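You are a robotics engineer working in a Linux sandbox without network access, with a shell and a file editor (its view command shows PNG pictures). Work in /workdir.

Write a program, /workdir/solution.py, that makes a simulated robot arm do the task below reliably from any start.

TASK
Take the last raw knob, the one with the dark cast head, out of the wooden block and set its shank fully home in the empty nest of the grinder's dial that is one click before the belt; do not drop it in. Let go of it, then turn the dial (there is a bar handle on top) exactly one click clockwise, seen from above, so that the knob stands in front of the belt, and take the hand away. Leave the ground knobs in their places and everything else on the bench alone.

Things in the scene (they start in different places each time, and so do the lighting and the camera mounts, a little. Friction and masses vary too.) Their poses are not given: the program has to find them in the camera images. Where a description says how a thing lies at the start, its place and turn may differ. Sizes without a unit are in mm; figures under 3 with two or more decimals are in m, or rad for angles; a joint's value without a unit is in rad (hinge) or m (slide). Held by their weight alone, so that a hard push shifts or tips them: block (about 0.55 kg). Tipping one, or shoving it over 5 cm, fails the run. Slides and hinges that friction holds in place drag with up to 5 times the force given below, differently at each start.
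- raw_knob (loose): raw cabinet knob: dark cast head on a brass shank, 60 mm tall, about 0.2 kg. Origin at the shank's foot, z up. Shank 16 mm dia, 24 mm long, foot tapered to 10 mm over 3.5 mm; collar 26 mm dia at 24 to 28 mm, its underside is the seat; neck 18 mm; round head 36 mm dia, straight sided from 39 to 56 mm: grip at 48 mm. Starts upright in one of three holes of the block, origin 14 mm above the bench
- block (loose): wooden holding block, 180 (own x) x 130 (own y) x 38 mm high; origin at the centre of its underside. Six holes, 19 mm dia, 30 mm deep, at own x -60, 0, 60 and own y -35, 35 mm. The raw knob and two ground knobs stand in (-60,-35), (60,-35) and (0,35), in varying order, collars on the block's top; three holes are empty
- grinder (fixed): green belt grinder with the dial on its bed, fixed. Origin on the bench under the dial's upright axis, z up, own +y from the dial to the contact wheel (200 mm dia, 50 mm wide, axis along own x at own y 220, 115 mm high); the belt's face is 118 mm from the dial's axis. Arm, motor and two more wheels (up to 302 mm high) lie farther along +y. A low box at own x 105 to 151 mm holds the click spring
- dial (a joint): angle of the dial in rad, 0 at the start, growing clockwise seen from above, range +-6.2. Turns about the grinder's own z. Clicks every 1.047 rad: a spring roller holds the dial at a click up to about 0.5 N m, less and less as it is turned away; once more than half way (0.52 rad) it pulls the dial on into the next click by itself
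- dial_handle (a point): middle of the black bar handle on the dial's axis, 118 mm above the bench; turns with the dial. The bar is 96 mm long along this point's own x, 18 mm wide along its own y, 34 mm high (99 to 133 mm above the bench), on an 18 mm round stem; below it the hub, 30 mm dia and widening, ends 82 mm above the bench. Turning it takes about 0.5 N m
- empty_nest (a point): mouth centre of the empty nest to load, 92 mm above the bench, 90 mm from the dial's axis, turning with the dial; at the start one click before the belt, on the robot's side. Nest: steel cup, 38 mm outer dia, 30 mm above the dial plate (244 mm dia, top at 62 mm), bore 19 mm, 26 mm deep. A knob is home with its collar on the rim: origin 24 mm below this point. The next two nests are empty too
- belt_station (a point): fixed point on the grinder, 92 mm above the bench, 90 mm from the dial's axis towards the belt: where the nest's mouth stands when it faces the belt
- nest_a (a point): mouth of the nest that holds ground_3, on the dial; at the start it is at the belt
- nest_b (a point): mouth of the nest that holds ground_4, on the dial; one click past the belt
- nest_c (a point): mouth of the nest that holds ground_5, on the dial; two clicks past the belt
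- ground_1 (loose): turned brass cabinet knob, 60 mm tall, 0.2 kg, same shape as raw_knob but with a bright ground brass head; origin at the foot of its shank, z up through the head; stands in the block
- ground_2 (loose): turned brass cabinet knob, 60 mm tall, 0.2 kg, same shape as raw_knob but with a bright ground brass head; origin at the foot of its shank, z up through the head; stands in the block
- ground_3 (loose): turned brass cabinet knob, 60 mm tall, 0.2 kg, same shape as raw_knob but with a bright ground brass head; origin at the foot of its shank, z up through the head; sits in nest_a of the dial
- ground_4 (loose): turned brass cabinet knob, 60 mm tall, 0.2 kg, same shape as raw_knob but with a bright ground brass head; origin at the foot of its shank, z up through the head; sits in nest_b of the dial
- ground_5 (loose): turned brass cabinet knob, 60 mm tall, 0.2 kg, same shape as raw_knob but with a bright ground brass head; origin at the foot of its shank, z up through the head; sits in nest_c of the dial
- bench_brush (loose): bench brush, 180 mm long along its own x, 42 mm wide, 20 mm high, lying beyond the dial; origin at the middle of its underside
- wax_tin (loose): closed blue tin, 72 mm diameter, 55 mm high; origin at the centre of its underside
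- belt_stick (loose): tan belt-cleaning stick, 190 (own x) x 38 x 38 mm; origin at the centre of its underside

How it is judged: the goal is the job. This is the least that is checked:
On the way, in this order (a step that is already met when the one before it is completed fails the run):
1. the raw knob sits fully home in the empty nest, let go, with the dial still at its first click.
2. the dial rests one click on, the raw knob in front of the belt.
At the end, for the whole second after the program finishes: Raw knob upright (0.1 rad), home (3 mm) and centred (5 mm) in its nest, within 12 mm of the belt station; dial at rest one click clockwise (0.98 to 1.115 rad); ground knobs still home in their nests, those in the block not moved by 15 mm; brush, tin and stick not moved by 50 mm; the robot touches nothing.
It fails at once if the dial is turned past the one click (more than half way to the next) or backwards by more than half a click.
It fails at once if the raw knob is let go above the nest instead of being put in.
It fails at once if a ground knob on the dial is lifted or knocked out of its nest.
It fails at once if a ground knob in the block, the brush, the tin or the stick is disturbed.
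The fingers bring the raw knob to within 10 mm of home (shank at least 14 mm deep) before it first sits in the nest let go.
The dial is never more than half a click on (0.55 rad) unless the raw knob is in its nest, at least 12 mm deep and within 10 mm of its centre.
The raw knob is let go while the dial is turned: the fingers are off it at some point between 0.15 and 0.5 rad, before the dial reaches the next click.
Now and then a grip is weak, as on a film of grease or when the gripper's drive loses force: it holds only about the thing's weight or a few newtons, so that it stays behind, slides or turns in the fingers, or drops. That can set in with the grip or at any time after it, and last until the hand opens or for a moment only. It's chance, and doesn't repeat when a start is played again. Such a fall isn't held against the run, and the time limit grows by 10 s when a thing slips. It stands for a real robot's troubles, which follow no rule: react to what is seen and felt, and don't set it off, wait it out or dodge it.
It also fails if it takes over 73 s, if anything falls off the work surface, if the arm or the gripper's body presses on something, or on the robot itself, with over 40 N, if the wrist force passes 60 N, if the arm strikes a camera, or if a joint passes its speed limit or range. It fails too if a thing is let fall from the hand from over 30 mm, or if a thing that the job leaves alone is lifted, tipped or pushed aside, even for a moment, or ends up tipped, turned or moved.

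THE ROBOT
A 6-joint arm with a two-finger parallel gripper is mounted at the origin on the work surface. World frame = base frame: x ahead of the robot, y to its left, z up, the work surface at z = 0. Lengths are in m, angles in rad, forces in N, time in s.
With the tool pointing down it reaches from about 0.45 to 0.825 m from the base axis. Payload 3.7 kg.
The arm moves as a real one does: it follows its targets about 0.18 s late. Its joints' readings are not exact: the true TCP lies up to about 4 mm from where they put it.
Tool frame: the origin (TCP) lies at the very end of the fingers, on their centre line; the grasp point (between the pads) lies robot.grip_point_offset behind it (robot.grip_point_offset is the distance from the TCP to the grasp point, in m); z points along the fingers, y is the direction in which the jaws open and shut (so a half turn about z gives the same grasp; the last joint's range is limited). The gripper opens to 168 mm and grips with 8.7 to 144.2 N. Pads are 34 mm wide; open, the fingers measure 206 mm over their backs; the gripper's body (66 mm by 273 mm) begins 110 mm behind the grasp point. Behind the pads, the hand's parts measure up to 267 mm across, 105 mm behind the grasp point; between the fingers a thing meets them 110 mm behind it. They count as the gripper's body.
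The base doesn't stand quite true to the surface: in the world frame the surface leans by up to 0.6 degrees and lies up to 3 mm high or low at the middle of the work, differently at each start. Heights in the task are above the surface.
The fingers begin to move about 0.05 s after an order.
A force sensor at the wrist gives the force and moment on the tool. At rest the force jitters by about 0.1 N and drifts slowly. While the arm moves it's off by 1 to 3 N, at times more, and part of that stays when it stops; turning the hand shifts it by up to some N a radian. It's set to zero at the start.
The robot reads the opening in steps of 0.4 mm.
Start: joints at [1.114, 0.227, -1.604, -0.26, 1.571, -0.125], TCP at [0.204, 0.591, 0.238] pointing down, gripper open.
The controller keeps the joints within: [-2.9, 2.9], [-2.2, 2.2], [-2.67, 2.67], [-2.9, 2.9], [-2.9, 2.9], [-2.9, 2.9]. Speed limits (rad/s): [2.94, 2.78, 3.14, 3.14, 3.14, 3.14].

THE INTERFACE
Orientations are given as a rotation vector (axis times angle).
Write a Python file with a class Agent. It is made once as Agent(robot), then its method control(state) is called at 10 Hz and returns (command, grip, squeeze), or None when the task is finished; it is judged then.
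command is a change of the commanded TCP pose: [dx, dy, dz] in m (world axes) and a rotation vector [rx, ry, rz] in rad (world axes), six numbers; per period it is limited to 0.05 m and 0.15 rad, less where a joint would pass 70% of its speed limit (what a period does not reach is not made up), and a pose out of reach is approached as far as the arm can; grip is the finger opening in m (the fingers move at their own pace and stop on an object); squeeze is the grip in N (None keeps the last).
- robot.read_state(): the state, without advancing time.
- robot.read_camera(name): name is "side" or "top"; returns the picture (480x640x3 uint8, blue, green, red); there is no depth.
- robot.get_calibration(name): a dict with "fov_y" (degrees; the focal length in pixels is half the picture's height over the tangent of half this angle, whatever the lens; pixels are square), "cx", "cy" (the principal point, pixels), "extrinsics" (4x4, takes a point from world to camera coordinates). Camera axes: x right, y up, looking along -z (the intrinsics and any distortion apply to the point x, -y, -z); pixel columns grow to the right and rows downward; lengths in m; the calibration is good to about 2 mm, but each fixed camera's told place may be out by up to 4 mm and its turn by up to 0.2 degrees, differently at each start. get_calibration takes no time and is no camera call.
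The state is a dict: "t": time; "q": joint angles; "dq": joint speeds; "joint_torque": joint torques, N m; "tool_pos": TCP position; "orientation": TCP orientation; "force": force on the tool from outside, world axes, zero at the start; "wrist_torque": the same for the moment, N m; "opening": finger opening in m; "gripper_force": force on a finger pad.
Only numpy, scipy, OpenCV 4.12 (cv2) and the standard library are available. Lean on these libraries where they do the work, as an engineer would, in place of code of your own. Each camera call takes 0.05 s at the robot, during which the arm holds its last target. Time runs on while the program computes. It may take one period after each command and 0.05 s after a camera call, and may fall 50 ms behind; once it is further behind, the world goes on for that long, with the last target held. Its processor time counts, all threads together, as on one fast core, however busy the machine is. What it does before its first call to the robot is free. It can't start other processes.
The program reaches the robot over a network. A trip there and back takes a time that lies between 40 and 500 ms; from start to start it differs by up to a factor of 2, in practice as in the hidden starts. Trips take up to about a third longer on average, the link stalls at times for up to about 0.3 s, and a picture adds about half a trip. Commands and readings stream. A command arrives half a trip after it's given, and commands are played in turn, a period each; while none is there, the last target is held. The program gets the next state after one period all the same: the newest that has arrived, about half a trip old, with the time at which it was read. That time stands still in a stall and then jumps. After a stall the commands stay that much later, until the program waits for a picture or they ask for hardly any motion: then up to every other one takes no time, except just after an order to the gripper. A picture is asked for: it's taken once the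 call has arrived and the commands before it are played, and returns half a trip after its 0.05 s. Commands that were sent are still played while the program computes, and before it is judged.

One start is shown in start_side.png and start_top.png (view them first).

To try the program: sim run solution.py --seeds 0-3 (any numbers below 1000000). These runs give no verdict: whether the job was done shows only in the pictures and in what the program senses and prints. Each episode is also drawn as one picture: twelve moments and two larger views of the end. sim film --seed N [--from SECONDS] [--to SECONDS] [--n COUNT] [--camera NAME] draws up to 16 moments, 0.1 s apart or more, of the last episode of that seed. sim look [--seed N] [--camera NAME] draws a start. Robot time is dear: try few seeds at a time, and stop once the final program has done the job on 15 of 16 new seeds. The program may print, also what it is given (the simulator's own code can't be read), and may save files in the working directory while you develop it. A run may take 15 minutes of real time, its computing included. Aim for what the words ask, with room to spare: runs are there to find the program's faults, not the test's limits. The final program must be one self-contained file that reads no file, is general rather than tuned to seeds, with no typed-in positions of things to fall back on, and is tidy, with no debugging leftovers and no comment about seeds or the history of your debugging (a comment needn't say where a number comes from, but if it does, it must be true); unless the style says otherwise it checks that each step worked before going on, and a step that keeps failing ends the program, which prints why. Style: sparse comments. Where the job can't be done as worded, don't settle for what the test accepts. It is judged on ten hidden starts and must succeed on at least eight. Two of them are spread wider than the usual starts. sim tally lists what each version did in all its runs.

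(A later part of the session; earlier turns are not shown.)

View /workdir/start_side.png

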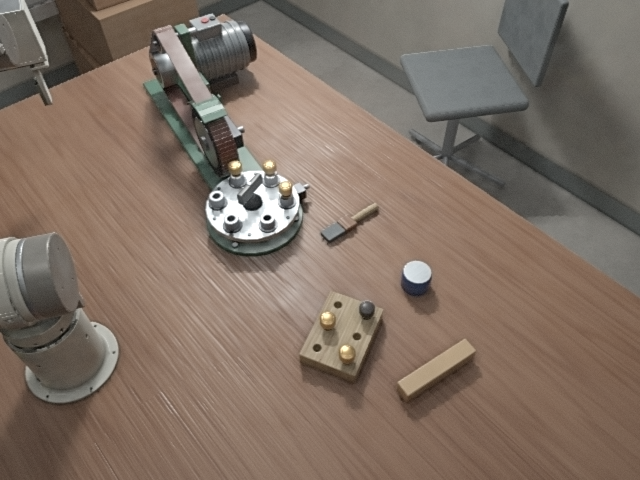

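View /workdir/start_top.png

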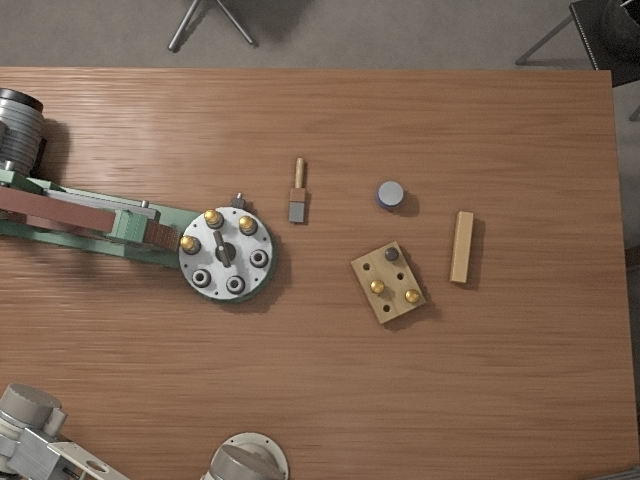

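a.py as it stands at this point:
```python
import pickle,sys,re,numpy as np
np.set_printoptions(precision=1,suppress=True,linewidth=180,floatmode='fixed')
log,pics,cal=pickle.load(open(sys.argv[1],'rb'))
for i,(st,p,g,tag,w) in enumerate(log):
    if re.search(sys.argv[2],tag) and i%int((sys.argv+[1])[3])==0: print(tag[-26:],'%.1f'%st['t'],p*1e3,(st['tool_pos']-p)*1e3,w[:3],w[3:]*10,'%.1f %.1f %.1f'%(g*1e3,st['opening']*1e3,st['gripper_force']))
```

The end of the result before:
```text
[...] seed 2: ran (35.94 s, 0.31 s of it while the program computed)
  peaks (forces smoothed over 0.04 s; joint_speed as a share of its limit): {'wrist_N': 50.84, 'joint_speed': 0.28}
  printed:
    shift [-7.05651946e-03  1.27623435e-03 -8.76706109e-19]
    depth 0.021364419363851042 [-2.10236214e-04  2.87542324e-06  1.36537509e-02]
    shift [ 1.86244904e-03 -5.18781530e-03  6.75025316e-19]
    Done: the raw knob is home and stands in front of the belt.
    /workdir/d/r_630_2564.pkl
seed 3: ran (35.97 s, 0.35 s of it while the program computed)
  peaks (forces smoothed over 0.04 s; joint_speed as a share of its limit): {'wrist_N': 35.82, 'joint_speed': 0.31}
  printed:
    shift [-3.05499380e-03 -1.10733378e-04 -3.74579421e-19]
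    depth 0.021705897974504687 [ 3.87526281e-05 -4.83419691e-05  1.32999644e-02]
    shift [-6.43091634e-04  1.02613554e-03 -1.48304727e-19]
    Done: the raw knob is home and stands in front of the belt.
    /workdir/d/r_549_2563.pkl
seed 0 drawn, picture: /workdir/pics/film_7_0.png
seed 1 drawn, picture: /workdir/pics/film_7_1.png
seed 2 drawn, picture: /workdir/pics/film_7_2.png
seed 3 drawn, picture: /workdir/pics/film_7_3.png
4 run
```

```bash
cd /workdir; python3 a.py d/r_557_2558.pkl '^(insert|clamp|feel2|turn|end|lift)'; for f in d/r_6* d/r_549*; do echo $f; python3 a.py $f '^(turn|clamp2)' 2; done; sim tally
```

View /workdir/pics/film_7_0.png

```text
clamp:load/clamp/wait 9.1 [ 459.4 -386.6   49.3] [0.5 0.7 0.0] [ 0.2 -0.2  0.0] [-0.2  0.1 -0.0] 30.0 41.5 0.0
clamp:load/clamp/wait 9.2 [ 459.4 -386.6   49.3] [0.3 0.5 0.7] [ 0.2 -0.3  0.2] [-0.1 -0.0 -0.1] 30.0 41.5 0.0
clamp:load/clamp/wait 9.3 [ 459.4 -386.6   49.3] [0.3 0.4 0.9] [-2.2  0.5  1.8] [ 2.5  8.9 -0.1] 30.0 35.5 12.1
clamp:load/clamp/wait 9.4 [ 459.4 -386.6   49.3] [0.3 0.4 0.9] [ 0.9 -0.5  0.3] [-0.6 -1.0 -0.1] 0.0 35.5 9.0
clamp:load/clamp/wait 9.5 [ 459.4 -386.6   49.3] [0.3 0.4 0.9] [ 1.0 -0.6  0.5] [-1.0 -1.3 -0.0] 0.0 35.5 9.0
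clamp:load/clamp/wait 9.6 [ 459.4 -386.6   49.3] [0.3 0.4 0.9] [ 1.1 -0.7  0.2] [-0.9 -1.1 -0.0] 0.0 35.2 40.0
lift:load/move 9.7 [ 459.4 -386.6   50.4] [ 0.3  0.4 -0.2] [ 0.8 -0.7  0.0] [-1.1 -0.9  0.0] 0.0 35.2 40.0
lift:load/move 9.8 [ 459.4 -386.6   53.7] [ 0.2  0.4 -3.5] [ 0.8 -0.9  0.2] [-1.2 -1.0 -0.0] 0.0 35.2 40.0
lift:load/move 9.9 [ 459.4 -386.6   59.0] [ 0.2  0.4 -8.8] [ 0.7 -0.5 -1.1] [-0.8 -0.5 -0.0] 0.0 35.2 40.0
lift:load/move 10.0 [ 459.4 -386.6   66.2] [  0.1   0.6 -15.8] [ 0.5 -0.2 -2.9] [-0.4 -0.2 -0.0] 0.0 35.2 40.0
lift:load/move 10.1 [ 459.4 -386.6   74.9] [ -0.4   1.2 -23.7] [ 1.1  0.0 -3.4] [-0.1 -0.4 -0.1] 0.0 35.2 40.0
lift:load/move 10.2 [ 459.4 -386.6   84.9] [ -0.7   1.5 -30.0] [-0.5  0.6 -3.0] [ 0.0 -0.0 -0.1] 0.0 35.2 40.0
lift:load/move 10.3 [ 459.4 -386.6   95.7] [ -0.3   1.0 -34.5] [ 0.1 -0.7 -3.5] [-0.3 -0.1 -0.0] 0.0 35.2 40.0
lift:load/move 10.4 [ 459.4 -386.6  107.0] [  0.1   0.6 -37.8] [-0.0  0.9 -2.9] [-0.0 -0.1  0.0] 0.0 35.2 40.0
lift:load/move 10.5 [ 459.4 -386.6  118.3] [  0.2   0.4 -40.7] [ 0.8 -0.7 -2.4] [-0.2 -0.1  0.1] 0.0 35.2 40.0
lift:load/move 10.6 [ 459.4 -386.6  129.1] [  0.4   0.3 -40.6] [ 1.0 -2.0 -2.8] [-0.2 -0.2  0.0] 0.0 35.2 40.0
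lift:load/move 10.7 [ 459.4 -386.6  139.1] [  0.4   0.2 -40.7] [ 0.8 -0.9 -2.7] [-0.0 -0.0  0.1] 0.0 35.2 40.0
lift:load/move 10.8 [ 459.4 -386.6  147.8] [  0.5   0.2 -37.3] [ 0.1 -0.8 -3.4] [ 0.1 -0.1 -0.0] 0.0 35.2 40.0
lift:load/move 10.9 [ 459.4 -386.6  155.0] [  0.5   0.1 -34.2] [ 0.6 -1.1 -3.2] [ 0.0 -0.0 -0.0] 0.0 35.2 40.0
lift:load/move 11.0 [ 459.4 -386.6  160.3] [  0.6   0.1 -27.9] [ 0.8 -0.9 -1.9] [-0.0 -0.0 -0.0] 0.0 35.2 40.0
lift:load/move 11.1 [ 459.4 -386.6  163.6] [  0.6   0.1 -21.5] [-0.7 -0.3 -1.8] [-0.1  0.1 -0.1] 0.0 35.2 40.0
lift:load/move 11.2 [ 459.4 -386.6  164.7] [  0.6   0.1 -14.5] [ 0.1  0.0 -2.3] [-0.1  0.0  0.1] 0.0 35.2 40.0
insert:load/tare/wait 15.5 [488.3 187.3 139.7] [0.5 0.5 1.4] [ 0.1 -0.4 -2.6] [-0.2  0.1 -0.0] 0.0 35.2 40.0
insert:load/tare/wait 15.8 [488.3 187.3 139.7] [0.4 0.5 1.3] [ 0.3 -0.2 -2.7] [-0.3  0.0 -0.0] 0.0 35.2 40.0
insert:load 15.9 [488.3 187.3 139.2] [0.3 0.4 1.6] [ 0.0  0.1 -0.0] [0.0 0.0 0.0] 0.0 35.2 40.0
insert:load 16.0 [488.3 187.3 138.7] [0.3 0.4 2.0] [ 0.0 -0.2  0.1] [0.1 0.0 0.1] 0.0 35.2 40.0
insert:load 16.1 [488.3 187.3 138.3] [0.3 0.4 2.4] [0.1 0.1 0.2] [ 0.1 -0.1 -0.0] 0.0 35.2 40.0
insert:load 16.2 [488.3 187.3 137.8] [0.3 0.4 2.5] [ 0.0 -0.2  0.4] [ 0.2 -0.0 -0.0] 0.0 35.2 40.0
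insert:load 16.3 [488.3 187.3 137.3] [0.2 0.4 2.4] [-0.1 -0.3  0.4] [ 0.1  0.2 -0.1] 0.0 35.2 40.0
insert:load 16.4 [488.3 187.3 136.8] [0.2 0.4 2.6] [-0.6 -0.4  0.3] [0.2 0.3 0.1] 0.0 35.2 40.0
insert:load 16.5 [488.3 187.3 136.3] [0.2 0.4 2.4] [ 0.0 -0.1  0.1] [ 0.2 -0.1 -0.1] 0.0 35.2 40.0
insert:load 16.6 [488.3 187.3 135.8] [0.2 0.4 2.5] [-0.1  0.2  0.2] [ 0.3  0.1 -0.0] 0.0 35.2 40.0
insert:load 16.7 [488.3 187.3 135.4] [0.2 0.4 2.6] [-0.1  0.1  0.1] [ 0.1 -0.1  0.1] 0.0 35.2 40.0
insert:load 16.8 [488.3 187.3 134.9] [0.2 0.4 2.6] [0.3 0.0 0.0] [ 0.1 -0.0  0.1] 0.0 35.2 40.0
insert:load 16.9 [488.3 187.3 134.4] [0.2 0.4 2.6] [ 0.1 -0.5 -0.0] [-0.1 -0.2  0.0] 0.0 35.2 40.0
insert:load 17.0 [488.3 187.3 133.9] [0.2 0.4 2.6] [-0.0 -0.5  0.7] [ 0.2 -0.0 -0.0] 0.0 35.2 40.0
insert:load 17.1 [488.3 187.3 133.4] [0.2 0.4 2.5] [0.2 0.1 0.6] [ 0.0  0.0 -0.0] 0.0 35.2 40.0
insert:load 17.2 [488.3 187.3 133.0] [0.2 0.4 2.5] [ 0.0 -0.3  0.4] [-0.0  0.0 -0.0] 0.0 35.2 40.0
insert:load 17.3 [488.3 187.3 132.5] [0.2 0.4 2.5] [ 0.1 -0.5  0.1] [ 0.0 -0.0  0.1] 0.0 35.2 40.0
insert:load 17.4 [488.3 187.3 132.0] [0.2 0.4 2.6] [-0.1 -0.8 -0.0] [-0.1  0.1  0.1] 0.0 35.2 40.0
insert:load 17.5 [488.3 187.3 131.5] [0.2 0.4 2.6] [-0.1 -0.6 -0.1] [-0.1  0.1  0.1] 0.0 35.2 40.0
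insert:load 17.6 [488.3 187.3 131.0] [0.2 0.4 2.6] [-0.1 -0.5 -0.4] [-0.2  0.1  0.0] 0.0 35.2 40.0
insert:load 17.7 [488.3 187.3 130.5] [0.2 0.4 2.7] [-0.4 -0.1 -0.3] [ 0.1  0.1 -0.1] 0.0 35.2 40.0
insert:load 17.8 [488.3 187.3 130.0] [0.2 0.4 2.6] [-0.3  0.2  0.2] [ 0.1  0.2 -0.0] 0.0 35.2 40.0
insert:load 17.9 [488.3 187.3 129.5] [0.2 0.4 2.6] [-0.1  0.0  0.3] [ 0.1  0.0 -0.1] 0.0 35.2 40.0
insert:load 18.0 [488.3 187.3 129.0] [0.2 0.4 2.6] [ 0.3 -0.1  0.4] [ 0.1 -0.1  0.0] 0.0 35.2 40.0
insert:load 18.1 [488.3 187.3 128.6] [0.2 0.4 2.5] [-0.0 -0.2  0.5] [ 0.2 -0.1  0.1] 0.0 35.2 40.0
insert:load 18.2 [488.3 187.3 128.1] [0.2 0.4 2.5] [-0.3 -0.5 -0.1] [0.1 0.1 0.0] 0.0 35.2 40.0
insert:load 18.3 [488.3 187.3 127.6] [0.2 0.4 2.6] [ 0.1 -0.7  0.2] [-0.0 -0.0  0.0] 0.0 35.2 40.0
insert:load 18.4 [488.3 187.3 127.1] [0.2 0.4 2.6] [-0.0 -0.4  0.4] [-0.1 -0.1  0.1] 0.0 35.2 40.0
insert:load 18.5 [488.3 187.3 126.7] [0.2 0.4 2.6] [ 0.1 -0.4  0.8] [-0.0  0.1 -0.0] 0.0 35.2 40.0
insert:load 18.6 [488.3 187.3 126.2] [0.2 0.4 2.5] [-0.5 -0.6  1.0] [-1.4  0.7  0.1] 0.0 35.2 40.0
insert:load 18.7 [488.3 187.3 125.8] [0.3 0.4 2.5] [-0.7 -1.3  2.1] [-3.9  1.9  0.1] 0.0 35.2 40.0
insert:load 18.8 [488.3 187.2 125.5] [0.4 0.3 2.4] [-1.2 -2.1  2.8] [-6.5  2.9 -0.1] 0.0 35.2 40.0
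insert:load 18.9 [488.3 187.2 125.2] [0.5 0.3 2.3] [-0.8 -3.1  3.4] [-8.8  3.4 -0.1] 0.0 35.2 40.0
insert:load 19.0 [488.3 187.1 124.8] [0.1 0.2 2.0] [-0.5 -3.4  0.6] [-9.4  1.5  0.0] 0.0 35.2 40.0
insert:load 19.1 [488.3 187.0 124.3] [0.1 0.3 2.0] [-0.3 -3.5  0.8] [-9.9  2.1 -0.1] 0.0 35.2 40.0
insert:load 19.2 [488.2 187.0 123.9] [0.2 0.4 2.2] [-1.1 -3.3  0.9] [-10.3   3.0  -0.1] 0.0 35.2 40.0
insert:load 19.3 [488.2 186.9 123.4] [0.2 0.4 2.4] [-1.1 -3.6  0.4] [-10.7   3.4   0.1] 0.0 35.2 40.0
insert:load 19.4 [488.2 186.9 122.9] [0.2 0.5 2.4] [-1.1 -3.6  0.6] [-11.0   3.5  -0.2] 0.0 35.2 40.0
insert:load 19.5 [488.2 186.8 122.5] [0.2 0.6 2.4] [-0.8 -3.8  1.1] [-11.1   3.3  -0.1] 0.0 35.2 40.0
insert:load 19.6 [488.2 186.7 122.1] [0.2 0.7 2.4] [-0.8 -3.4  1.2] [-11.8   3.1  -0.1] 0.0 35.2 40.0
insert:load 19.7 [488.2 186.7 121.7] [0.2 0.7 2.4] [-0.9 -3.8  1.5] [-12.0   3.1  -0.1] 0.0 35.2 40.0
insert:load 19.8 [488.1 186.6 121.2] [0.2 0.7 2.4] [-1.0 -3.8  1.0] [-11.6   3.2  -0.1] 0.0 35.2 40.0
insert:load 19.9 [488.1 186.5 120.8] [0.2 0.7 2.4] [-1.0 -3.5  1.0] [-10.9   3.2  -0.0] 0.0 35.2 40.0
insert:load 20.0 [488.1 186.5 120.4] [0.3 0.8 2.4] [-1.1 -3.3  1.3] [-10.2   3.3  -0.1] 0.0 35.2 40.0
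insert:load 20.1 [488.1 186.4 119.5] [0.3 0.8 2.8] [-0.9 -3.1  1.2] [-9.8  3.0 -0.1] 0.0 35.2 40.0
insert:load 20.2 [488.1 186.4 118.6] [0.3 0.8 3.3] [-1.0 -3.0  1.0] [-9.2  2.8 -0.0] 0.0 35.2 40.0
insert:load 20.3 [488.0 186.3 117.8] [0.3 0.8 3.7] [-0.8 -3.2  0.9] [-8.6  3.1 -0.0] 0.0 35.2 40.0
insert:load 20.4 [488.0 186.3 116.9] [0.3 0.8 3.9] [-0.6 -2.7  0.9] [-8.2  2.9 -0.1] 0.0 35.2 40.0
insert:load 20.5 [488.0 186.2 116.0] [0.2 0.8 3.9] [-0.4 -2.7  0.9] [-7.3  2.3 -0.1] 0.0 35.2 40.0
insert:load 20.6 [488.0 186.2 115.0] [0.2 0.7 4.0] [-0.1 -2.7  0.4] [-6.7  2.1 -0.1] 0.0 35.2 40.0
insert:load 20.7 [488.0 186.1 114.1] [0.2 0.7 4.1] [-0.7 -1.8  0.5] [-6.0  2.1 -0.2] 0.0 35.2 40.0
insert:load 20.8 [488.0 186.1 113.2] [0.2 0.7 4.0] [-0.6 -2.1  0.9] [-5.5  2.2  0.0] 0.0 35.2 40.0
insert:load 20.9 [488.0 186.1 112.2] [0.2 0.7 4.1] [-1.0 -2.1  0.3] [-4.9  2.1  0.1] 0.0 35.2 40.0
insert:load 21.0 [488.0 186.1 111.3] [0.2 0.7 4.1] [-0.9 -1.6  0.6] [-4.3  1.9 -0.1] 0.0 35.2 40.0
insert:load 21.1 [488.0 186.1 110.4] [0.2 0.7 4.1] [-0.6 -1.2  0.7] [-3.8  2.0 -0.1] 0.0 35.2 40.0
insert:load 21.2 [488.0 186.1 110.5] [0.2 0.7 3.0] [-0.4 -1.4  1.0] [-3.4  1.8 -0.1] 0.0 35.2 40.0
insert:load 21.3 [488.0 186.1 110.1] [0.2 0.6 2.5] [-0.6 -1.0  0.8] [-3.0  1.7 -0.1] 0.0 35.2 40.0
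insert:load 21.4 [488.0 186.1 109.6] [0.1 0.6 2.1] [-0.4 -0.5  0.5] [-2.1  0.8 -0.1] 0.0 35.2 40.0
insert:load 21.5 [488.0 186.1 109.2] [0.2 0.6 2.3] [-0.5 -0.3  0.3] [-2.2  1.1 -0.0] 0.0 35.2 40.0
insert:load 21.6 [488.0 186.1 108.7] [0.2 0.6 2.6] [-0.4 -0.9  0.1] [-2.8  1.7 -0.0] 0.0 35.2 40.0
insert:load 21.7 [488.0 186.1 108.2] [0.2 0.6 2.7] [-0.4 -0.8  0.3] [-2.7  1.4 -0.0] 0.0 35.2 40.0
insert:load 21.8 [488.0 186.1 107.7] [0.2 0.6 2.6] [ 0.0 -0.5  0.6] [-2.4  1.3 -0.1] 0.0 35.2 40.0
insert:load 21.9 [488.0 186.1 107.3] [0.2 0.6 2.5] [-0.2 -0.5  0.8] [-2.1  1.3 -0.0] 0.0 35.2 40.0
insert:load 22.0 [488.0 186.1 106.8] [0.2 0.6 2.5] [-0.5 -0.6  0.6] [-2.0  1.2 -0.1] 0.0 35.2 40.0
insert:load 22.1 [488.0 186.1 106.3] [0.2 0.6 2.5] [-0.1 -0.6  0.4] [-2.0  1.1  0.0] 0.0 35.2 40.0
insert:load 22.1 [488.0 186.1 105.8] [0.2 0.6 2.9] [-0.5 -0.6  0.2] [-2.1  1.0 -0.0] 0.0 35.2 40.0
insert:load 22.1 [488.0 186.1 105.8] [0.2 0.6 2.9] [-0.5 -0.6  0.2] [-2.1  1.0 -0.0] 0.0 35.2 40.0
insert:load 22.4 [488.0 186.1 105.4] [0.2 0.5 2.4] [-0.1 -0.1  0.5] [-1.2  0.8 -0.0] 0.0 35.2 40.0
insert:load 22.5 [488.0 186.1 104.9] [0.3 0.5 2.8] [-0.1 -0.5  0.4] [-1.4  0.9 -0.1] 0.0 35.2 40.0
insert:load 22.6 [488.0 186.1 104.4] [0.3 0.5 2.9] [-0.4 -0.6  0.3] [-1.4  0.7  0.0] 0.0 35.2 40.0
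insert:load 22.7 [487.9 186.0 104.4] [0.7 0.6 2.8] [-2.1 -1.3  7.3] [-3.4  7.2  0.0] 0.0 35.2 40.0
insert:load 22.8 [487.9 186.0 104.7] [1.1 0.6 2.5] [-3.8 -1.9 12.5] [-6.0 13.0 -0.0] 0.0 35.2 40.0
insert:load 22.9 [487.7 186.0 105.2] [1.6 0.6 2.0] [-6.8 -1.5 17.8] [-5.5 21.2 -0.1] 0.0 35.2 40.0
insert:load 23.0 [487.6 185.9 105.7] [2.0 0.8 1.5] [-7.9 -1.0 20.8] [-1.9 25.4 -0.2] 0.0 35.2 40.0
feel2:index/feel/open/wait 28.3 [554.2 125.5 107.4] [0.6 0.5 1.8] [ 1.7 -1.2  2.5] [-0.4 -0.6 -0.1] 40.0 46.0 0.0
feel2:index/feel/open/wait 28.4 [554.2 125.5 107.4] [0.5 0.5 1.6] [ 2.1 -1.4  2.9] [-0.4 -0.8 -0.2] 40.0 46.0 0.0
feel2:index/feel/open/wait 28.4 [554.2 125.5 107.4] [0.4 0.5 1.4] [ 1.8 -1.4  3.0] [-0.4 -0.8 -0.2] 40.0 46.0 0.0
feel2:index/feel/open/wait 28.4 [554.2 125.5 107.4] [0.4 0.5 1.4] [ 1.8 -1.4  3.0] [-0.4 -0.8 -0.2] 40.0 46.0 0.0
feel2:index/feel/open/wait 28.4 [554.2 125.5 107.4] [0.4 0.5 1.4] [ 1.8 -1.4  3.0] [-0.4 -0.8 -0.2] 40.0 46.0 0.0
feel2:index/feel/tare/wait 28.8 [554.2 125.5 107.4] [0.3 0.4 1.0] [ 2.3 -1.3  2.8] [-0.2 -0.8 -0.1] 40.0 40.0 0.0
feel2:index/feel/tare/wait 28.9 [554.2 125.5 107.4] [0.2 0.4 1.0] [ 2.4 -1.2  2.8] [-0.3 -0.8 -0.2] 40.0 40.0 0.0
feel2:index/feel/wait 29.0 [554.2 125.5 107.4] [0.2 0.4 0.9] [-0.0 -0.1 -0.1] [-0.0 -0.0  0.0] 38.8 40.0 0.0
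feel2:index/feel/wait 29.1 [554.2 125.5 107.4] [0.2 0.4 0.9] [-0.1  0.0  0.1] [ 0.0 -0.1 -0.0] 37.6 40.0 0.0
feel2:index/feel/wait 29.2 [554.2 125.5 107.4] [0.2 0.4 0.9] [ 0.2 -0.3  0.1] [-0.1 -0.1 -0.1] 36.4 40.0 0.0
feel2:index/feel/wait 29.3 [554.2 125.5 107.4] [0.2 0.4 0.9] [-0.2  0.0 -0.1] [-0.0 -0.0 -0.1] 35.2 38.9 0.0
feel2:index/feel/wait 29.4 [554.2 125.5 107.4] [0.2 0.4 0.9] [ 0.0 -0.2 -0.0] [-0.2  0.1 -0.0] 34.0 37.8 0.0
feel2:index/feel/wait 29.5 [554.2 125.5 107.4] [0.2 0.4 0.9] [-0.2  0.0 -0.0] [-0.0  0.0 -0.0] 32.8 36.7 0.0
feel2:index/feel/wait 29.6 [554.2 125.5 107.4] [0.2 0.4 0.9] [-0.1 -0.1 -0.1] [-0.0  0.1  0.0] 31.6 35.5 0.0
feel2:index/feel/wait 29.7 [554.2 125.5 107.4] [0.2 0.4 0.9] [-0.0 -0.3 -0.1] [ 0.1 -0.0 -0.0] 30.4 34.0 0.0
feel2:index/feel/wait 29.8 [554.2 125.5 107.4] [0.2 0.4 0.9] [-0.0 -0.0  0.1] [ 0.0 -0.1 -0.1] 29.2 32.9 0.0
feel2:index/feel/wait 29.9 [554.2 125.5 107.4] [0.2 0.4 0.9] [ 0.1 -0.0  0.0] [-0.0 -0.1  0.0] 28.0 31.8 0.0
feel2:index/feel/wait 29.9 [554.2 125.5 107.4] [0.2 0.4 0.9] [-0.1 -0.2 -0.1] [ 0.0  0.0 -0.1] 26.8 30.7 0.0
feel2:index/feel/wait 30.1 [554.2 125.5 107.4] [0.2 0.4 0.9] [ 0.0 -0.0  0.1] [-0.0 -0.1 -0.0] 25.6 29.5 0.0
feel2:index/feel/wait 30.1 [554.2 125.5 107.4] [0.2 0.4 0.9] [-0.2 -0.3  0.1] [ 0.0 -0.0  0.0] 24.4 28.0 0.0
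feel2:index/feel/wait 30.1 [554.2 125.5 107.4] [0.2 0.4 0.9] [-0.2 -0.3  0.1] [ 0.0 -0.0  0.0] 24.4 28.0 0.0
feel2:index/feel/wait 30.4 [554.2 125.5 107.4] [0.2 0.4 0.9] [-0.2 -0.3 -0.0] [ 0.0  0.1 -0.1] 23.2 25.8 0.0
feel2:index/feel/wait 30.5 [554.2 125.5 107.4] [0.2 0.4 0.9] [-0.1 -0.1  0.2] [ 0.1  0.0 -0.0] 22.0 25.1 0.0
feel2:index/feel/wait 30.6 [554.2 125.5 107.4] [0.2 0.4 0.9] [-0.2 -0.2  0.0] [-0.0 -0.0  0.0] 20.8 24.3 0.0
feel2:index/feel/wait 30.6 [554.2 125.5 107.4] [0.2 0.4 0.9] [ 0.1 -0.0  0.1] [-0.0 -0.0 -0.1] 19.9 23.9 0.0
feel2:index/feel/wait 30.8 [554.2 125.5 107.4] [0.2 0.4 0.9] [-0.0 -0.1  0.1] [ 0.1 -0.0 -0.1] 18.7 22.4 0.0
feel2:index/move 30.9 [554.5 124.5 107.4] [0.0 0.8 0.9] [ 3.2 -3.1 -2.3] [-7.3 -8.9  0.7] 22.3 21.3 1.9
feel2:index/move 31.0 [554.8 123.6 107.4] [-0.1  1.3  0.9] [ 4.7 -4.7 -2.9] [-10.5 -13.6   0.9] 22.3 20.6 2.7
feel2:index/wait 31.1 [554.8 123.6 107.4] [-0.0  0.7  1.0] [ 6.9 -6.2 -4.6] [-14.3 -19.0   1.2] 22.3 19.4 3.7
feel2:index/wait 31.1 [554.8 123.6 107.4] [-0.0  1.0  0.9] [-0.1 -0.0  0.0] [ 0.4 -0.3 -0.1] 22.3 20.6 0.0
clamp2:index/clamp/wait 31.3 [554.8 123.6 107.4] [-0.1  1.6  0.9] [-0.2 -0.0 -0.4] [ 0.1  0.1 -0.1] 12.0 22.1 0.0
clamp2:index/clamp/wait 31.4 [554.8 123.6 107.4] [0.0 1.1 0.9] [-0.2 -0.3 -0.1] [-0.0  0.1 -0.1] 12.0 22.4 0.0
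clamp2:index/clamp/wait 31.5 [554.8 123.6 107.4] [0.2 0.6 0.9] [-0.4 -0.2  0.2] [-0.2  0.0 -0.1] 12.0 22.4 0.0
clamp2:index/clamp/wait 31.6 [554.8 123.6 107.4] [0.1 0.4 0.8] [-0.3 -0.3  0.1] [-0.1  0.1  0.1] 0.0 20.6 0.0
clamp2:index/clamp/wait 31.6 [554.8 123.6 107.4] [0.1 0.2 0.8] [ 2.1 -1.6  0.6] [-1.7 -6.5  1.6] 0.0 18.0 9.0
clamp2:index/clamp/wait 31.8 [554.8 123.6 107.4] [0.1 0.2 0.8] [ 1.9 -1.7  0.8] [-2.5 -5.9  1.6] 0.0 18.0 9.0
turn:index/wait 31.8 [554.9 123.5 107.4] [0.1 0.2 0.8] [ 3.2 -3.7  0.8] [-2.0 -7.3  3.7] 0.0 18.0 70.0
turn:index/wait 31.8 [554.9 123.5 107.4] [0.1 0.2 0.8] [ 3.2 -3.7  0.8] [-2.0 -7.3  3.7] 0.0 18.0 70.0
turn:index/wait 32.0 [555.0 123.5 107.4] [-0.0  0.3  0.8] [ 4.1 -3.9 -1.9] [ -2.4 -10.2   3.1] 0.0 18.0 70.0
turn:index/wait 32.2 [555.0 123.4 107.4] [-0.1  0.4  0.8] [ 4.1 -3.7 -1.6] [ -2.4 -10.1   2.9] 0.0 18.0 70.0
turn:index/wait 32.2 [555.1 123.3 107.4] [-0.1  0.5  0.8] [ 2.2 -4.1  0.1] [-3.1 -4.7  2.9] 0.0 18.0 70.0
turn:index/wait 32.4 [555.1 123.2 107.4] [-0.2  0.5  0.8] [ 1.3 -4.0  0.1] [-3.3 -3.4  4.8] 0.0 18.0 70.0
turn:index/wait 32.5 [555.1 123.1 107.4] [-0.1  0.6  0.8] [-1.1 -4.2  2.2] [-4.8  3.3  5.6] 0.0 18.0 70.0
turn:index/wait 32.6 [555.0 123.0 107.4] [-0.1  0.7  0.8] [-3.9 -5.2  4.2] [-6.8 11.0  5.5] 0.0 18.0 70.0
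turn:index/wait 32.6 [554.9 122.9 107.4] [0.1 0.8 0.8] [-5.1 -5.4  5.7] [-6.0 14.9  5.6] 0.0 18.0 70.0
turn:index/wait 32.8 [554.8 122.8 107.4] [0.2 0.9 0.8] [-6.0 -4.6  6.9] [-5.4 16.6  5.7] 0.0 18.0 70.0
turn:index/wait 32.9 [554.6 122.7 107.4] [0.3 1.0 0.8] [-6.6 -4.4  6.2] [-5.2 18.1  5.4] 0.0 18.0 70.0
turn:index/wait 33.0 [554.5 122.6 107.4] [0.5 1.1 0.8] [-6.6 -4.4  6.7] [-5.0 20.2  5.2] 0.0 18.0 69.9
turn:index/wait 33.1 [554.3 122.5 107.4] [0.7 1.1 0.7] [-8.0 -3.9  8.1] [-4.8 23.1  4.9] 0.0 18.0 69.9
turn:index/wait 33.2 [554.1 122.5 107.4] [0.9 1.2 0.8] [-7.9 -3.4  8.5] [-4.7 26.0  4.6] 0.0 18.0 69.9
turn:index/wait 33.2 [553.9 122.4 107.4] [1.1 1.2 0.8] [-8.9 -3.5  9.3] [-4.9 29.1  4.3] 0.0 18.0 69.9
turn:index/wait 33.4 [553.8 122.3 107.4] [1.2 1.3 0.8] [-6.9 -3.7  9.1] [-3.7 23.8  3.9] 0.0 18.0 69.9
turn:index/wait 33.5 [553.8 122.3 107.4] [1.2 1.3 0.8] [ 0.9 -1.6  1.6] [-1.1  0.7  3.5] 0.0 18.0 69.9
turn:index/wait 33.6 [554.0 122.2 107.4] [1.0 1.3 0.8] [ 8.5 -2.0 -3.6] [  1.2 -16.9   2.9] 0.0 18.0 69.9
turn:index/wait 33.7 [554.3 122.2 107.4] [0.6 1.3 0.8] [14.4 -0.8 -7.9] [  3.1 -30.9   2.2] 0.0 18.0 69.8
turn:index/wait 33.8 [554.8 122.2 107.4] [0.1 1.2 0.8] [ 18.7   0.0 -12.4] [  4.8 -41.8   1.6] 0.0 18.0 69.8
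turn:index/wait 33.9 [555.2 122.2 107.4] [-0.3  1.2  0.8] [ 19.2  -0.2 -11.2] [  4.5 -41.4   0.9] 0.0 18.0 69.8
turn:index/wait 34.0 [555.6 122.2 107.4] [-0.7  1.2  0.8] [15.5 -0.9 -9.0] [  2.7 -32.7   0.3] 0.0 18.0 69.8
turn:index/wait 34.1 [555.9 122.2 107.4] [-1.0  1.2  0.8] [13.0 -1.6 -6.5] [  0.8 -23.2  -0.5] 0.0 18.0 69.9
turn:index/wait 34.2 [556.1 122.1 107.4] [-1.2  1.2  0.8] [ 9.5 -2.6 -4.2] [ -1.2 -14.9  -1.2] 0.0 18.0 69.9
turn:index/wait 34.3 [556.0 122.0 107.4] [-1.1  1.3  0.8] [-5.3 -4.9  8.5] [-6.1 23.8 -1.8] 0.0 18.0 69.9
turn:index/wait 34.4 [555.6 121.9 107.4] [-0.7  1.4  0.7] [-16.7  -5.5  18.6] [-9.3 56.0 -2.5] 0.0 18.0 69.9
turn:index/wait 34.5 [555.1 121.7 107.4] [-0.2  1.5  0.7] [-28.1  -6.1  27.4] [-11.5  84.0  -2.9] 0.0 18.0 69.9
turn:index/wait 34.6 [554.6 121.6 107.4] [0.3 1.7 0.7] [-35.9  -6.6  33.7] [-13.1 102.3  -3.4] 0.0 18.0 69.9
turn:index/wait 34.6 [554.1 121.4 107.4] [0.8 1.8 0.7] [-35.7  -7.0  34.8] [-13.4 104.4  -3.8] 0.0 18.0 69.9
turn:index/wait 34.8 [553.6 121.2 107.4] [1.3 2.0 0.7] [-37.4  -7.6  36.6] [-14.0 111.1  -3.9] 0.0 18.0 69.9
turn:index/wait 34.9 [553.1 121.0 107.4] [1.8 2.1 0.7] [-31.1  -6.3  30.4] [-12.3  92.7  -4.2] 0.0 18.0 69.9
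turn:index/wait 35.0 [553.1 121.0 107.4] [1.7 2.1 0.7] [-11.7  -2.9  13.9] [-0.8 41.2 -4.5] 0.0 18.0 69.9
turn:index/wait 35.1 [553.1 121.0 107.4] [1.7 2.1 0.8] [ 4.8 -0.2 -0.2] [ 4.8 -2.8 -4.3] 0.0 18.0 70.0
turn:index/wait 35.1 [553.1 121.0 107.4] [1.6 2.1 0.8] [ 20.1   2.3 -13.4] [ 11.5 -41.9  -4.8] 0.0 18.0 70.0
turn:index/wait 35.2 [553.1 121.0 107.4] [1.6 2.1 0.8] [ 34.7   5.2 -26.0] [ 16.9 -83.0  -1.7] 0.0 18.0 70.1
end:index/open/wait 35.4 [553.1 121.0 107.4] [1.6 2.1 0.8] [ 40.1   6.1 -29.9] [ 18.4 -96.1   1.9] 40.0 18.0 70.1
end:index/open/wait 35.5 [553.1 121.0 107.4] [1.6 2.1 0.8] [ 41.4   6.3 -31.2] [ 18.8 -99.9   3.1] 40.0 18.0 70.1
end:index/open/wait 35.6 [553.1 121.0 107.4] [1.2 1.8 0.7] [ 0.3 -3.5  0.4] [-1.5 -0.7 -0.2] 40.0 20.2 0.0
end:index/open/wait 35.7 [553.1 121.0 107.4] [0.4 1.4 0.5] [-0.4 -2.5 -0.1] [-0.9  0.2 -0.2] 40.0 33.3 0.0
end:index/go/move 35.8 [553.1 121.0 109.7] [ 0.4  1.1 -1.4] [-0.3 -2.6  0.0] [-1.0  0.1 -0.3] 40.0 39.3 0.0
end:index/go/move 35.9 [553.1 121.0 116.1] [ 0.3  0.8 -7.8] [-1.1 -2.7  0.1] [-1.0  0.3 -0.2] 40.0 40.0 0.0
end:index/go/move 36.0 [553.1 121.0 126.5] [  0.3   0.7 -18.1] [-0.6 -2.6  0.4] [-0.8 -0.1 -0.2] 40.0 40.0 0.0
end:index/go/move 36.0 [553.1 121.0 139.9] [ -0.5   0.5 -31.4] [-0.3 -2.7  0.0] [-0.8 -0.0 -0.2] 40.0 40.0 0.0
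end:index/go/move 36.2 [553.1 121.0 155.6] [ -1.3   0.4 -43.8] [-1.1 -2.4 -1.6] [-0.9  0.2 -0.2] 40.0 40.0 0.0
end:index/go/move 36.3 [553.1 121.0 172.4] [ -0.7   0.4 -52.5] [-1.5 -2.8 -2.0] [-1.0  0.1 -0.2] 40.0 40.0 0.0
end:index/go/move 36.4 [553.1 121.0 189.3] [ -0.1   0.4 -57.6] [-2.0 -4.0 -1.2] [-0.8  0.2 -0.3] 40.0 40.0 0.0
end:index/go/move 36.5 [553.1 121.0 204.9] [  0.2   0.5 -59.2] [-0.6 -3.2 -0.8] [-0.7  0.1 -0.2] 40.0 40.0 0.0
end:index/go/move 36.6 [553.1 121.0 218.4] [  0.4   0.5 -56.9] [ 0.1 -3.3 -0.4] [-0.9  0.1 -0.2] 40.0 40.0 0.0
end:index/go/move 36.7 [553.1 121.0 228.7] [  0.7   0.5 -50.4] [-0.5 -2.6 -0.8] [-0.8  0.3 -0.2] 40.0 40.0 0.0
end:index/go/move 36.8 [553.1 121.0 235.2] [  0.9   0.5 -41.8] [-1.2 -2.3 -0.3] [-0.9  0.3 -0.3] 40.0 40.0 0.0
end:index/go/move 36.9 [553.1 121.0 237.4] [  0.9   0.5 -28.9] [-1.3 -3.0  0.9] [-0.8  0.2 -0.2] 40.0 40.0 0.0
end:index/go/settle/wait 37.0 [553.1 121.0 237.4] [  1.0   0.5 -15.2] [-0.2 -2.5  0.9] [-0.8  0.2 -0.2] 40.0 40.0 0.0
end:index/go/settle/wait 37.1 [553.1 121.0 237.4] [ 0.9  0.5 -6.0] [-0.2 -3.2  1.0] [-1.0  0.3 -0.2] 40.0 40.0 0.0
end:index/go/settle/wait 37.2 [553.1 121.0 237.4] [ 0.7  0.5 -1.2] [-0.5 -2.5  1.1] [-0.8  0.2 -0.2] 40.0 40.0 0.0
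end:index/go/settle/wait 37.3 [553.1 121.0 237.4] [ 0.3  0.5 -0.1] [-0.4 -3.1  0.5] [-1.0  0.1 -0.3] 40.0 40.0 0.0
end: 37.4 [553.1 121.0 237.4] [-0.0  0.4  0.0] [-0.3 -3.1 -0.0] [-1.0  0.1 -0.2] 40.0 40.0 0.0
d/r_630_2564.pkl
clamp2:index/clamp/wait 28.1 [624.9  27.1 107.7] [-0.4  1.0  0.5] [ 0.1 -0.3 -0.4] [-0.3 -0.3  0.0] 12.0 29.5 0.0
clamp2:index/clamp/wait 28.2 [624.9  27.1 107.7] [0.1 0.4 0.8] [0.4 0.1 0.0] [ 0.0 -0.1 -0.0] 12.0 23.2 0.0
clamp2:index/clamp/wait 28.5 [624.9  27.1 107.7] [0.0 0.8 0.7] [-6.4  1.1  5.7] [ 3.1 18.6  1.3] 0.0 18.0 9.0
turn:index/wait 28.7 [624.8  27.1 107.7] [0.1 0.8 0.7] [-5.9 -1.5  6.3] [ 1.9 18.9  2.3] 0.0 18.0 70.0
turn:index/wait 28.9 [624.6  27.0 107.7] [0.4 0.9 0.7] [-5.9 -1.4  6.3] [ 1.8 18.9  2.2] 0.0 18.0 70.0
turn:index/wait 29.1 [624.3  26.9 107.7] [0.6 0.9 0.7] [-5.6 -1.8  6.3] [ 1.2 18.5  6.0] 0.0 18.0 70.0
turn:index/wait 29.3 [624.1  26.9 107.7] [0.8 1.0 0.7] [-4.5 -2.0  5.5] [ 0.2 13.9  5.6] 0.0 18.0 70.0
turn:index/wait 29.4 [624.3  26.8 107.7] [0.6 0.9 0.7] [ 8.9 -0.8 -4.8] [  3.0 -19.9   5.6] 0.0 18.0 70.0
turn:index/wait 29.7 [624.9  26.8 107.7] [0.0 0.9 0.8] [13.6 -0.7 -9.1] [  2.1 -33.4   5.2] 0.0 18.0 70.0
turn:index/wait 29.9 [625.6  26.7 107.7] [-0.6  0.9  0.8] [ 15.0  -2.2 -11.1] [ -0.5 -37.0   4.5] 0.0 18.0 69.9
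turn:index/wait 30.1 [625.9  26.7 107.7] [-1.0  0.8  0.7] [ 2.2 -1.0 -1.1] [1.7 0.5 3.6] 0.0 18.0 69.9
turn:index/wait 30.2 [625.4  26.7 107.7] [-0.4  0.7  0.7] [-16.4   0.3  13.0] [ 4.6 47.4  2.4] 0.0 18.0 69.9
turn:index/wait 30.5 [624.4  26.6 107.7] [0.6 0.6 0.7] [-21.2  -0.6  15.8] [ 5.0 60.1  1.1] 0.0 18.0 69.9
turn:index/wait 30.6 [623.4  26.6 107.7] [1.6 0.5 0.7] [-22.5  -0.8  18.1] [ 4.7 64.2 -0.1] 0.0 18.0 69.9
turn:index/wait 30.6 [623.4  26.6 107.7] [1.6 0.5 0.7] [-22.5  -0.8  18.1] [ 4.7 64.2 -0.1] 0.0 18.0 69.9
turn:index/wait 31.1 [624.3  26.5 107.7] [0.5 0.4 0.8] [ 21.6  -2.1 -14.3] [  1.4 -48.7  -1.6] 0.0 18.0 69.9
turn:index/wait 31.3 [625.3  26.4 107.7] [-0.5  0.5  0.8] [ 27.9  -2.1 -19.9] [  1.0 -65.6  -2.1] 0.0 18.0 69.9
turn:index/wait 31.5 [626.2  26.2 107.7] [-1.5  0.6  0.8] [ 19.5  -3.4 -14.9] [ -1.6 -43.8  -2.9] 0.0 18.0 69.9
turn:index/wait 31.6 [626.1  26.2 107.7] [-1.3  0.6  0.7] [-10.4  -1.2   9.6] [ 3.2 34.1 -3.8] 0.0 18.0 69.9
turn:index/wait 31.9 [625.6  26.2 107.7] [-0.8  0.6  0.7] [-36.8   1.5  28.7] [  8.3 101.9  -4.2] 0.0 18.0 69.9
turn:index/wait 32.1 [625.6  26.2 107.7] [-0.8  0.5  0.7] [-40.6   1.9  31.1] [  8.7 110.5  -4.7] 0.0 18.0 69.9
d/r_633_2559.pkl
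clamp2:index/clamp/wait 27.6 [633.1  40.7 105.1] [-1.0  1.4  0.5] [ 0.1 -0.1 -0.4] [ 0.0 -0.1 -0.1] 12.0 26.9 0.0
clamp2:index/clamp/wait 27.8 [633.1  40.7 105.1] [-0.0  0.4  0.6] [-0.3  0.1  0.2] [ 0.0 -0.2  0.0] 12.0 26.6 0.0
clamp2:index/clamp/wait 28.0 [633.1  40.7 105.1] [-0.0  0.5  0.7] [-6.6  0.2  6.0] [ 0.7 17.9  1.7] 0.0 18.0 9.0
turn:index/wait 28.2 [633.0  40.7 105.1] [0.1 0.6 0.7] [-5.1 -1.3  5.3] [ 1.3 17.7  2.9] 0.0 18.0 70.0
turn:index/wait 28.4 [632.8  40.7 105.1] [0.3 0.6 0.7] [-5.3 -1.4  5.4] [ 1.3 17.8  3.0] 0.0 18.0 70.0
turn:index/wait 28.6 [632.6  40.6 105.1] [0.5 0.7 0.7] [-5.1 -1.5  5.1] [ 0.8 17.4  5.9] 0.0 18.0 70.0
turn:index/wait 28.8 [632.5  40.5 105.1] [0.7 0.7 0.7] [-2.5 -0.9  3.5] [ 2.0 10.6  5.6] 0.0 18.0 70.0
turn:index/wait 29.0 [632.7  40.5 105.1] [0.4 0.7 0.7] [10.3 -0.2 -7.5] [  2.7 -22.4   5.7] 0.0 18.0 70.0
turn:index/wait 29.2 [633.3  40.5 105.1] [-0.1  0.6  0.8] [ 12.6  -0.6 -10.3] [  1.1 -31.0   5.4] 0.0 18.0 69.9
turn:index/wait 29.4 [634.1  40.4 105.1] [-0.9  0.6  0.8] [ 18.3  -1.2 -14.5] [ -2.5 -44.4   4.9] 0.0 18.0 69.9
turn:index/wait 29.6 [634.6  40.4 105.1] [-1.3  0.6  0.7] [ 4.8 -1.2 -4.0] [-2.3 -6.2  3.8] 0.0 18.0 69.8
turn:index/wait 29.8 [634.1  40.4 105.1] [-0.8  0.4  0.7] [-16.5   0.6  11.9] [-0.2 48.3  2.6] 0.0 18.0 69.8
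turn:index/wait 30.0 [633.1  40.4 105.1] [0.3 0.2 0.7] [-25.1   1.3  18.4] [-0.0 71.0  1.0] 0.0 18.0 69.8
turn:index/wait 30.2 [632.1  40.5 105.1] [1.3 0.0 0.7] [-22.2   1.6  16.0] [-1.4 62.6 -0.1] 0.0 18.0 69.8
turn:index/wait 30.4 [632.0  40.5 105.1] [ 1.4 -0.1  0.7] [ 3.8  0.2 -1.8] [-5.7 -0.9 -1.3] 0.0 18.0 69.9
turn:index/wait 30.6 [632.8  40.5 105.1] [ 0.4 -0.2  0.8] [ 26.5  -1.3 -20.2] [ -9.7 -65.0  -2.2] 0.0 18.0 69.9
turn:index/wait 30.8 [633.8  40.4 105.1] [-0.6 -0.2  0.8] [ 28.7  -1.8 -21.7] [-10.5 -70.3  -3.0] 0.0 18.0 70.0
turn:index/wait 31.0 [634.7  40.3 105.1] [-1.4 -0.2  0.8] [ 15.2  -1.0 -13.1] [ -9.2 -35.1  -4.0] 0.0 18.0 70.0
turn:index/wait 31.2 [634.7  40.3 105.1] [-1.4 -0.3  0.7] [-14.5   1.0   9.7] [-6.4 41.1 -4.3] 0.0 18.0 70.0
turn:index/wait 31.4 [634.7  40.3 105.1] [-1.4 -0.3  0.7] [-34.4   1.8  24.8] [-3.9 92.4 -1.3] 0.0 18.0 70.0
d/r_549_2563.pkl
clamp2:index/clamp/wait 28.6 [545.4  25.5 105.5] [ 0.1 -0.2  0.2] [ 0.3 -0.3 -0.2] [-0.1 -0.0 -0.1] 12.0 20.9 0.0
clamp2:index/clamp/wait 28.8 [545.4  25.5 105.5] [0.1 0.1 0.5] [ 10.6  -1.7 -11.5] [ -3.6 -28.6   2.2] 12.0 18.0 9.0
clamp2:index/clamp/wait 29.0 [545.4  25.5 105.5] [0.1 0.0 0.5] [ 14.5  -2.8 -16.2] [ -4.3 -36.8   2.8] 0.0 18.0 70.0
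turn:index/wait 29.2 [545.8  25.4 105.5] [-0.2  0.1  0.5] [ 15.0  -2.9 -16.1] [ -4.7 -38.5   3.9] 0.0 18.0 70.0
turn:index/wait 29.4 [546.5  25.3 105.5] [-0.9  0.2  0.5] [ 15.1  -2.9 -16.1] [ -4.7 -38.5   4.0] 0.0 18.0 70.0
turn:index/wait 29.6 [546.8  25.2 105.5] [-1.2  0.3  0.5] [ 1.1 -1.7 -3.2] [-1.4 -0.9  5.5] 0.0 18.0 70.0
turn:index/wait 29.8 [546.1  25.2 105.5] [-0.5  0.4  0.5] [-23.1  -0.5  17.2] [ 2.7 61.9  5.5] 0.0 18.0 70.0
turn:index/wait 30.0 [545.1  25.1 105.5] [0.5 0.5 0.5] [-27.2  -0.1  21.0] [ 5.9 74.2  5.3] 0.0 18.0 70.0
turn:index/wait 30.2 [544.6  25.1 105.5] [0.9 0.6 0.5] [-0.4 -0.7 -1.6] [4.7 2.5 4.9] 0.0 18.0 70.0
turn:index/wait 30.4 [545.5  25.0 105.5] [-0.1  0.8  0.5] [ 23.5  -2.7 -21.9] [  0.8 -60.3   4.3] 0.0 18.0 70.0
turn:index/wait 30.6 [546.4  25.0 105.5] [-1.0  1.0  0.5] [ 17.8  -1.2 -16.9] [  4.3 -42.8   3.3] 0.0 18.0 70.0
turn:index/wait 30.8 [546.6  25.0 105.5] [-1.2  1.0  0.5] [-5.9  2.2  4.3] [12.2 20.8  2.1] 0.0 18.0 70.0
turn:index/wait 31.0 [545.7  25.1 105.5] [-0.2  1.1  0.5] [-23.5   1.9  19.2] [12.6 68.3  0.5] 0.0 18.0 70.1
turn:index/wait 31.2 [544.7  25.2 105.5] [0.8 1.1 0.5] [-22.7   3.0  18.7] [15.6 63.6 -0.8] 0.0 18.0 70.1
turn:index/wait 31.4 [544.7  25.3 105.5] [0.7 1.2 0.5] [ 8.7  1.2 -8.4] [ 12.2 -18.4  -1.7] 0.0 18.0 70.1
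turn:index/wait 31.6 [545.7  25.3 105.5] [-0.3  1.3  0.5] [ 24.1  -0.5 -21.2] [ 10.5 -57.8  -2.6] 0.0 18.0 70.1
turn:index/wait 31.8 [546.7  25.3 105.5] [-1.3  1.4  0.5] [ 25.8  -0.5 -23.0] [ 11.4 -62.8  -3.4] 0.0 18.0 70.1
turn:index/wait 32.0 [546.4  25.3 105.5] [-0.9  1.4  0.5] [-14.0   1.8  10.3] [17.1 43.2 -4.1] 0.0 18.0 70.1
turn:index/wait 32.2 [545.9  25.4 105.5] [-0.4  1.4  0.5] [-25.7   1.8  19.2] [17.8 70.5 -4.6] 0.0 18.0 70.1
turn:index/wait 32.4 [545.9  25.4 105.5] [-0.4  1.4  0.5] [-24.5   1.5  18.4] [18.3 67.0 -0.6] 0.0 18.0 70.1
version 1, probe.py: 2 runs, on seeds 0-1; peak wrist force 0 N, highest fall 0 mm, largest shift of a thing to be left alone 0 mm
version 2, test1.py: 1 runs, on seeds 1; peak wrist force 13 N, highest fall 9 mm, largest shift of a thing to be left alone 1 mm
version 3, dev.py: 4 runs, on seeds 0-3; peak wrist force 53 N, highest fall 0 mm, largest shift of a thing to be left alone 0 mm
The program as it stands hasn't run.
```

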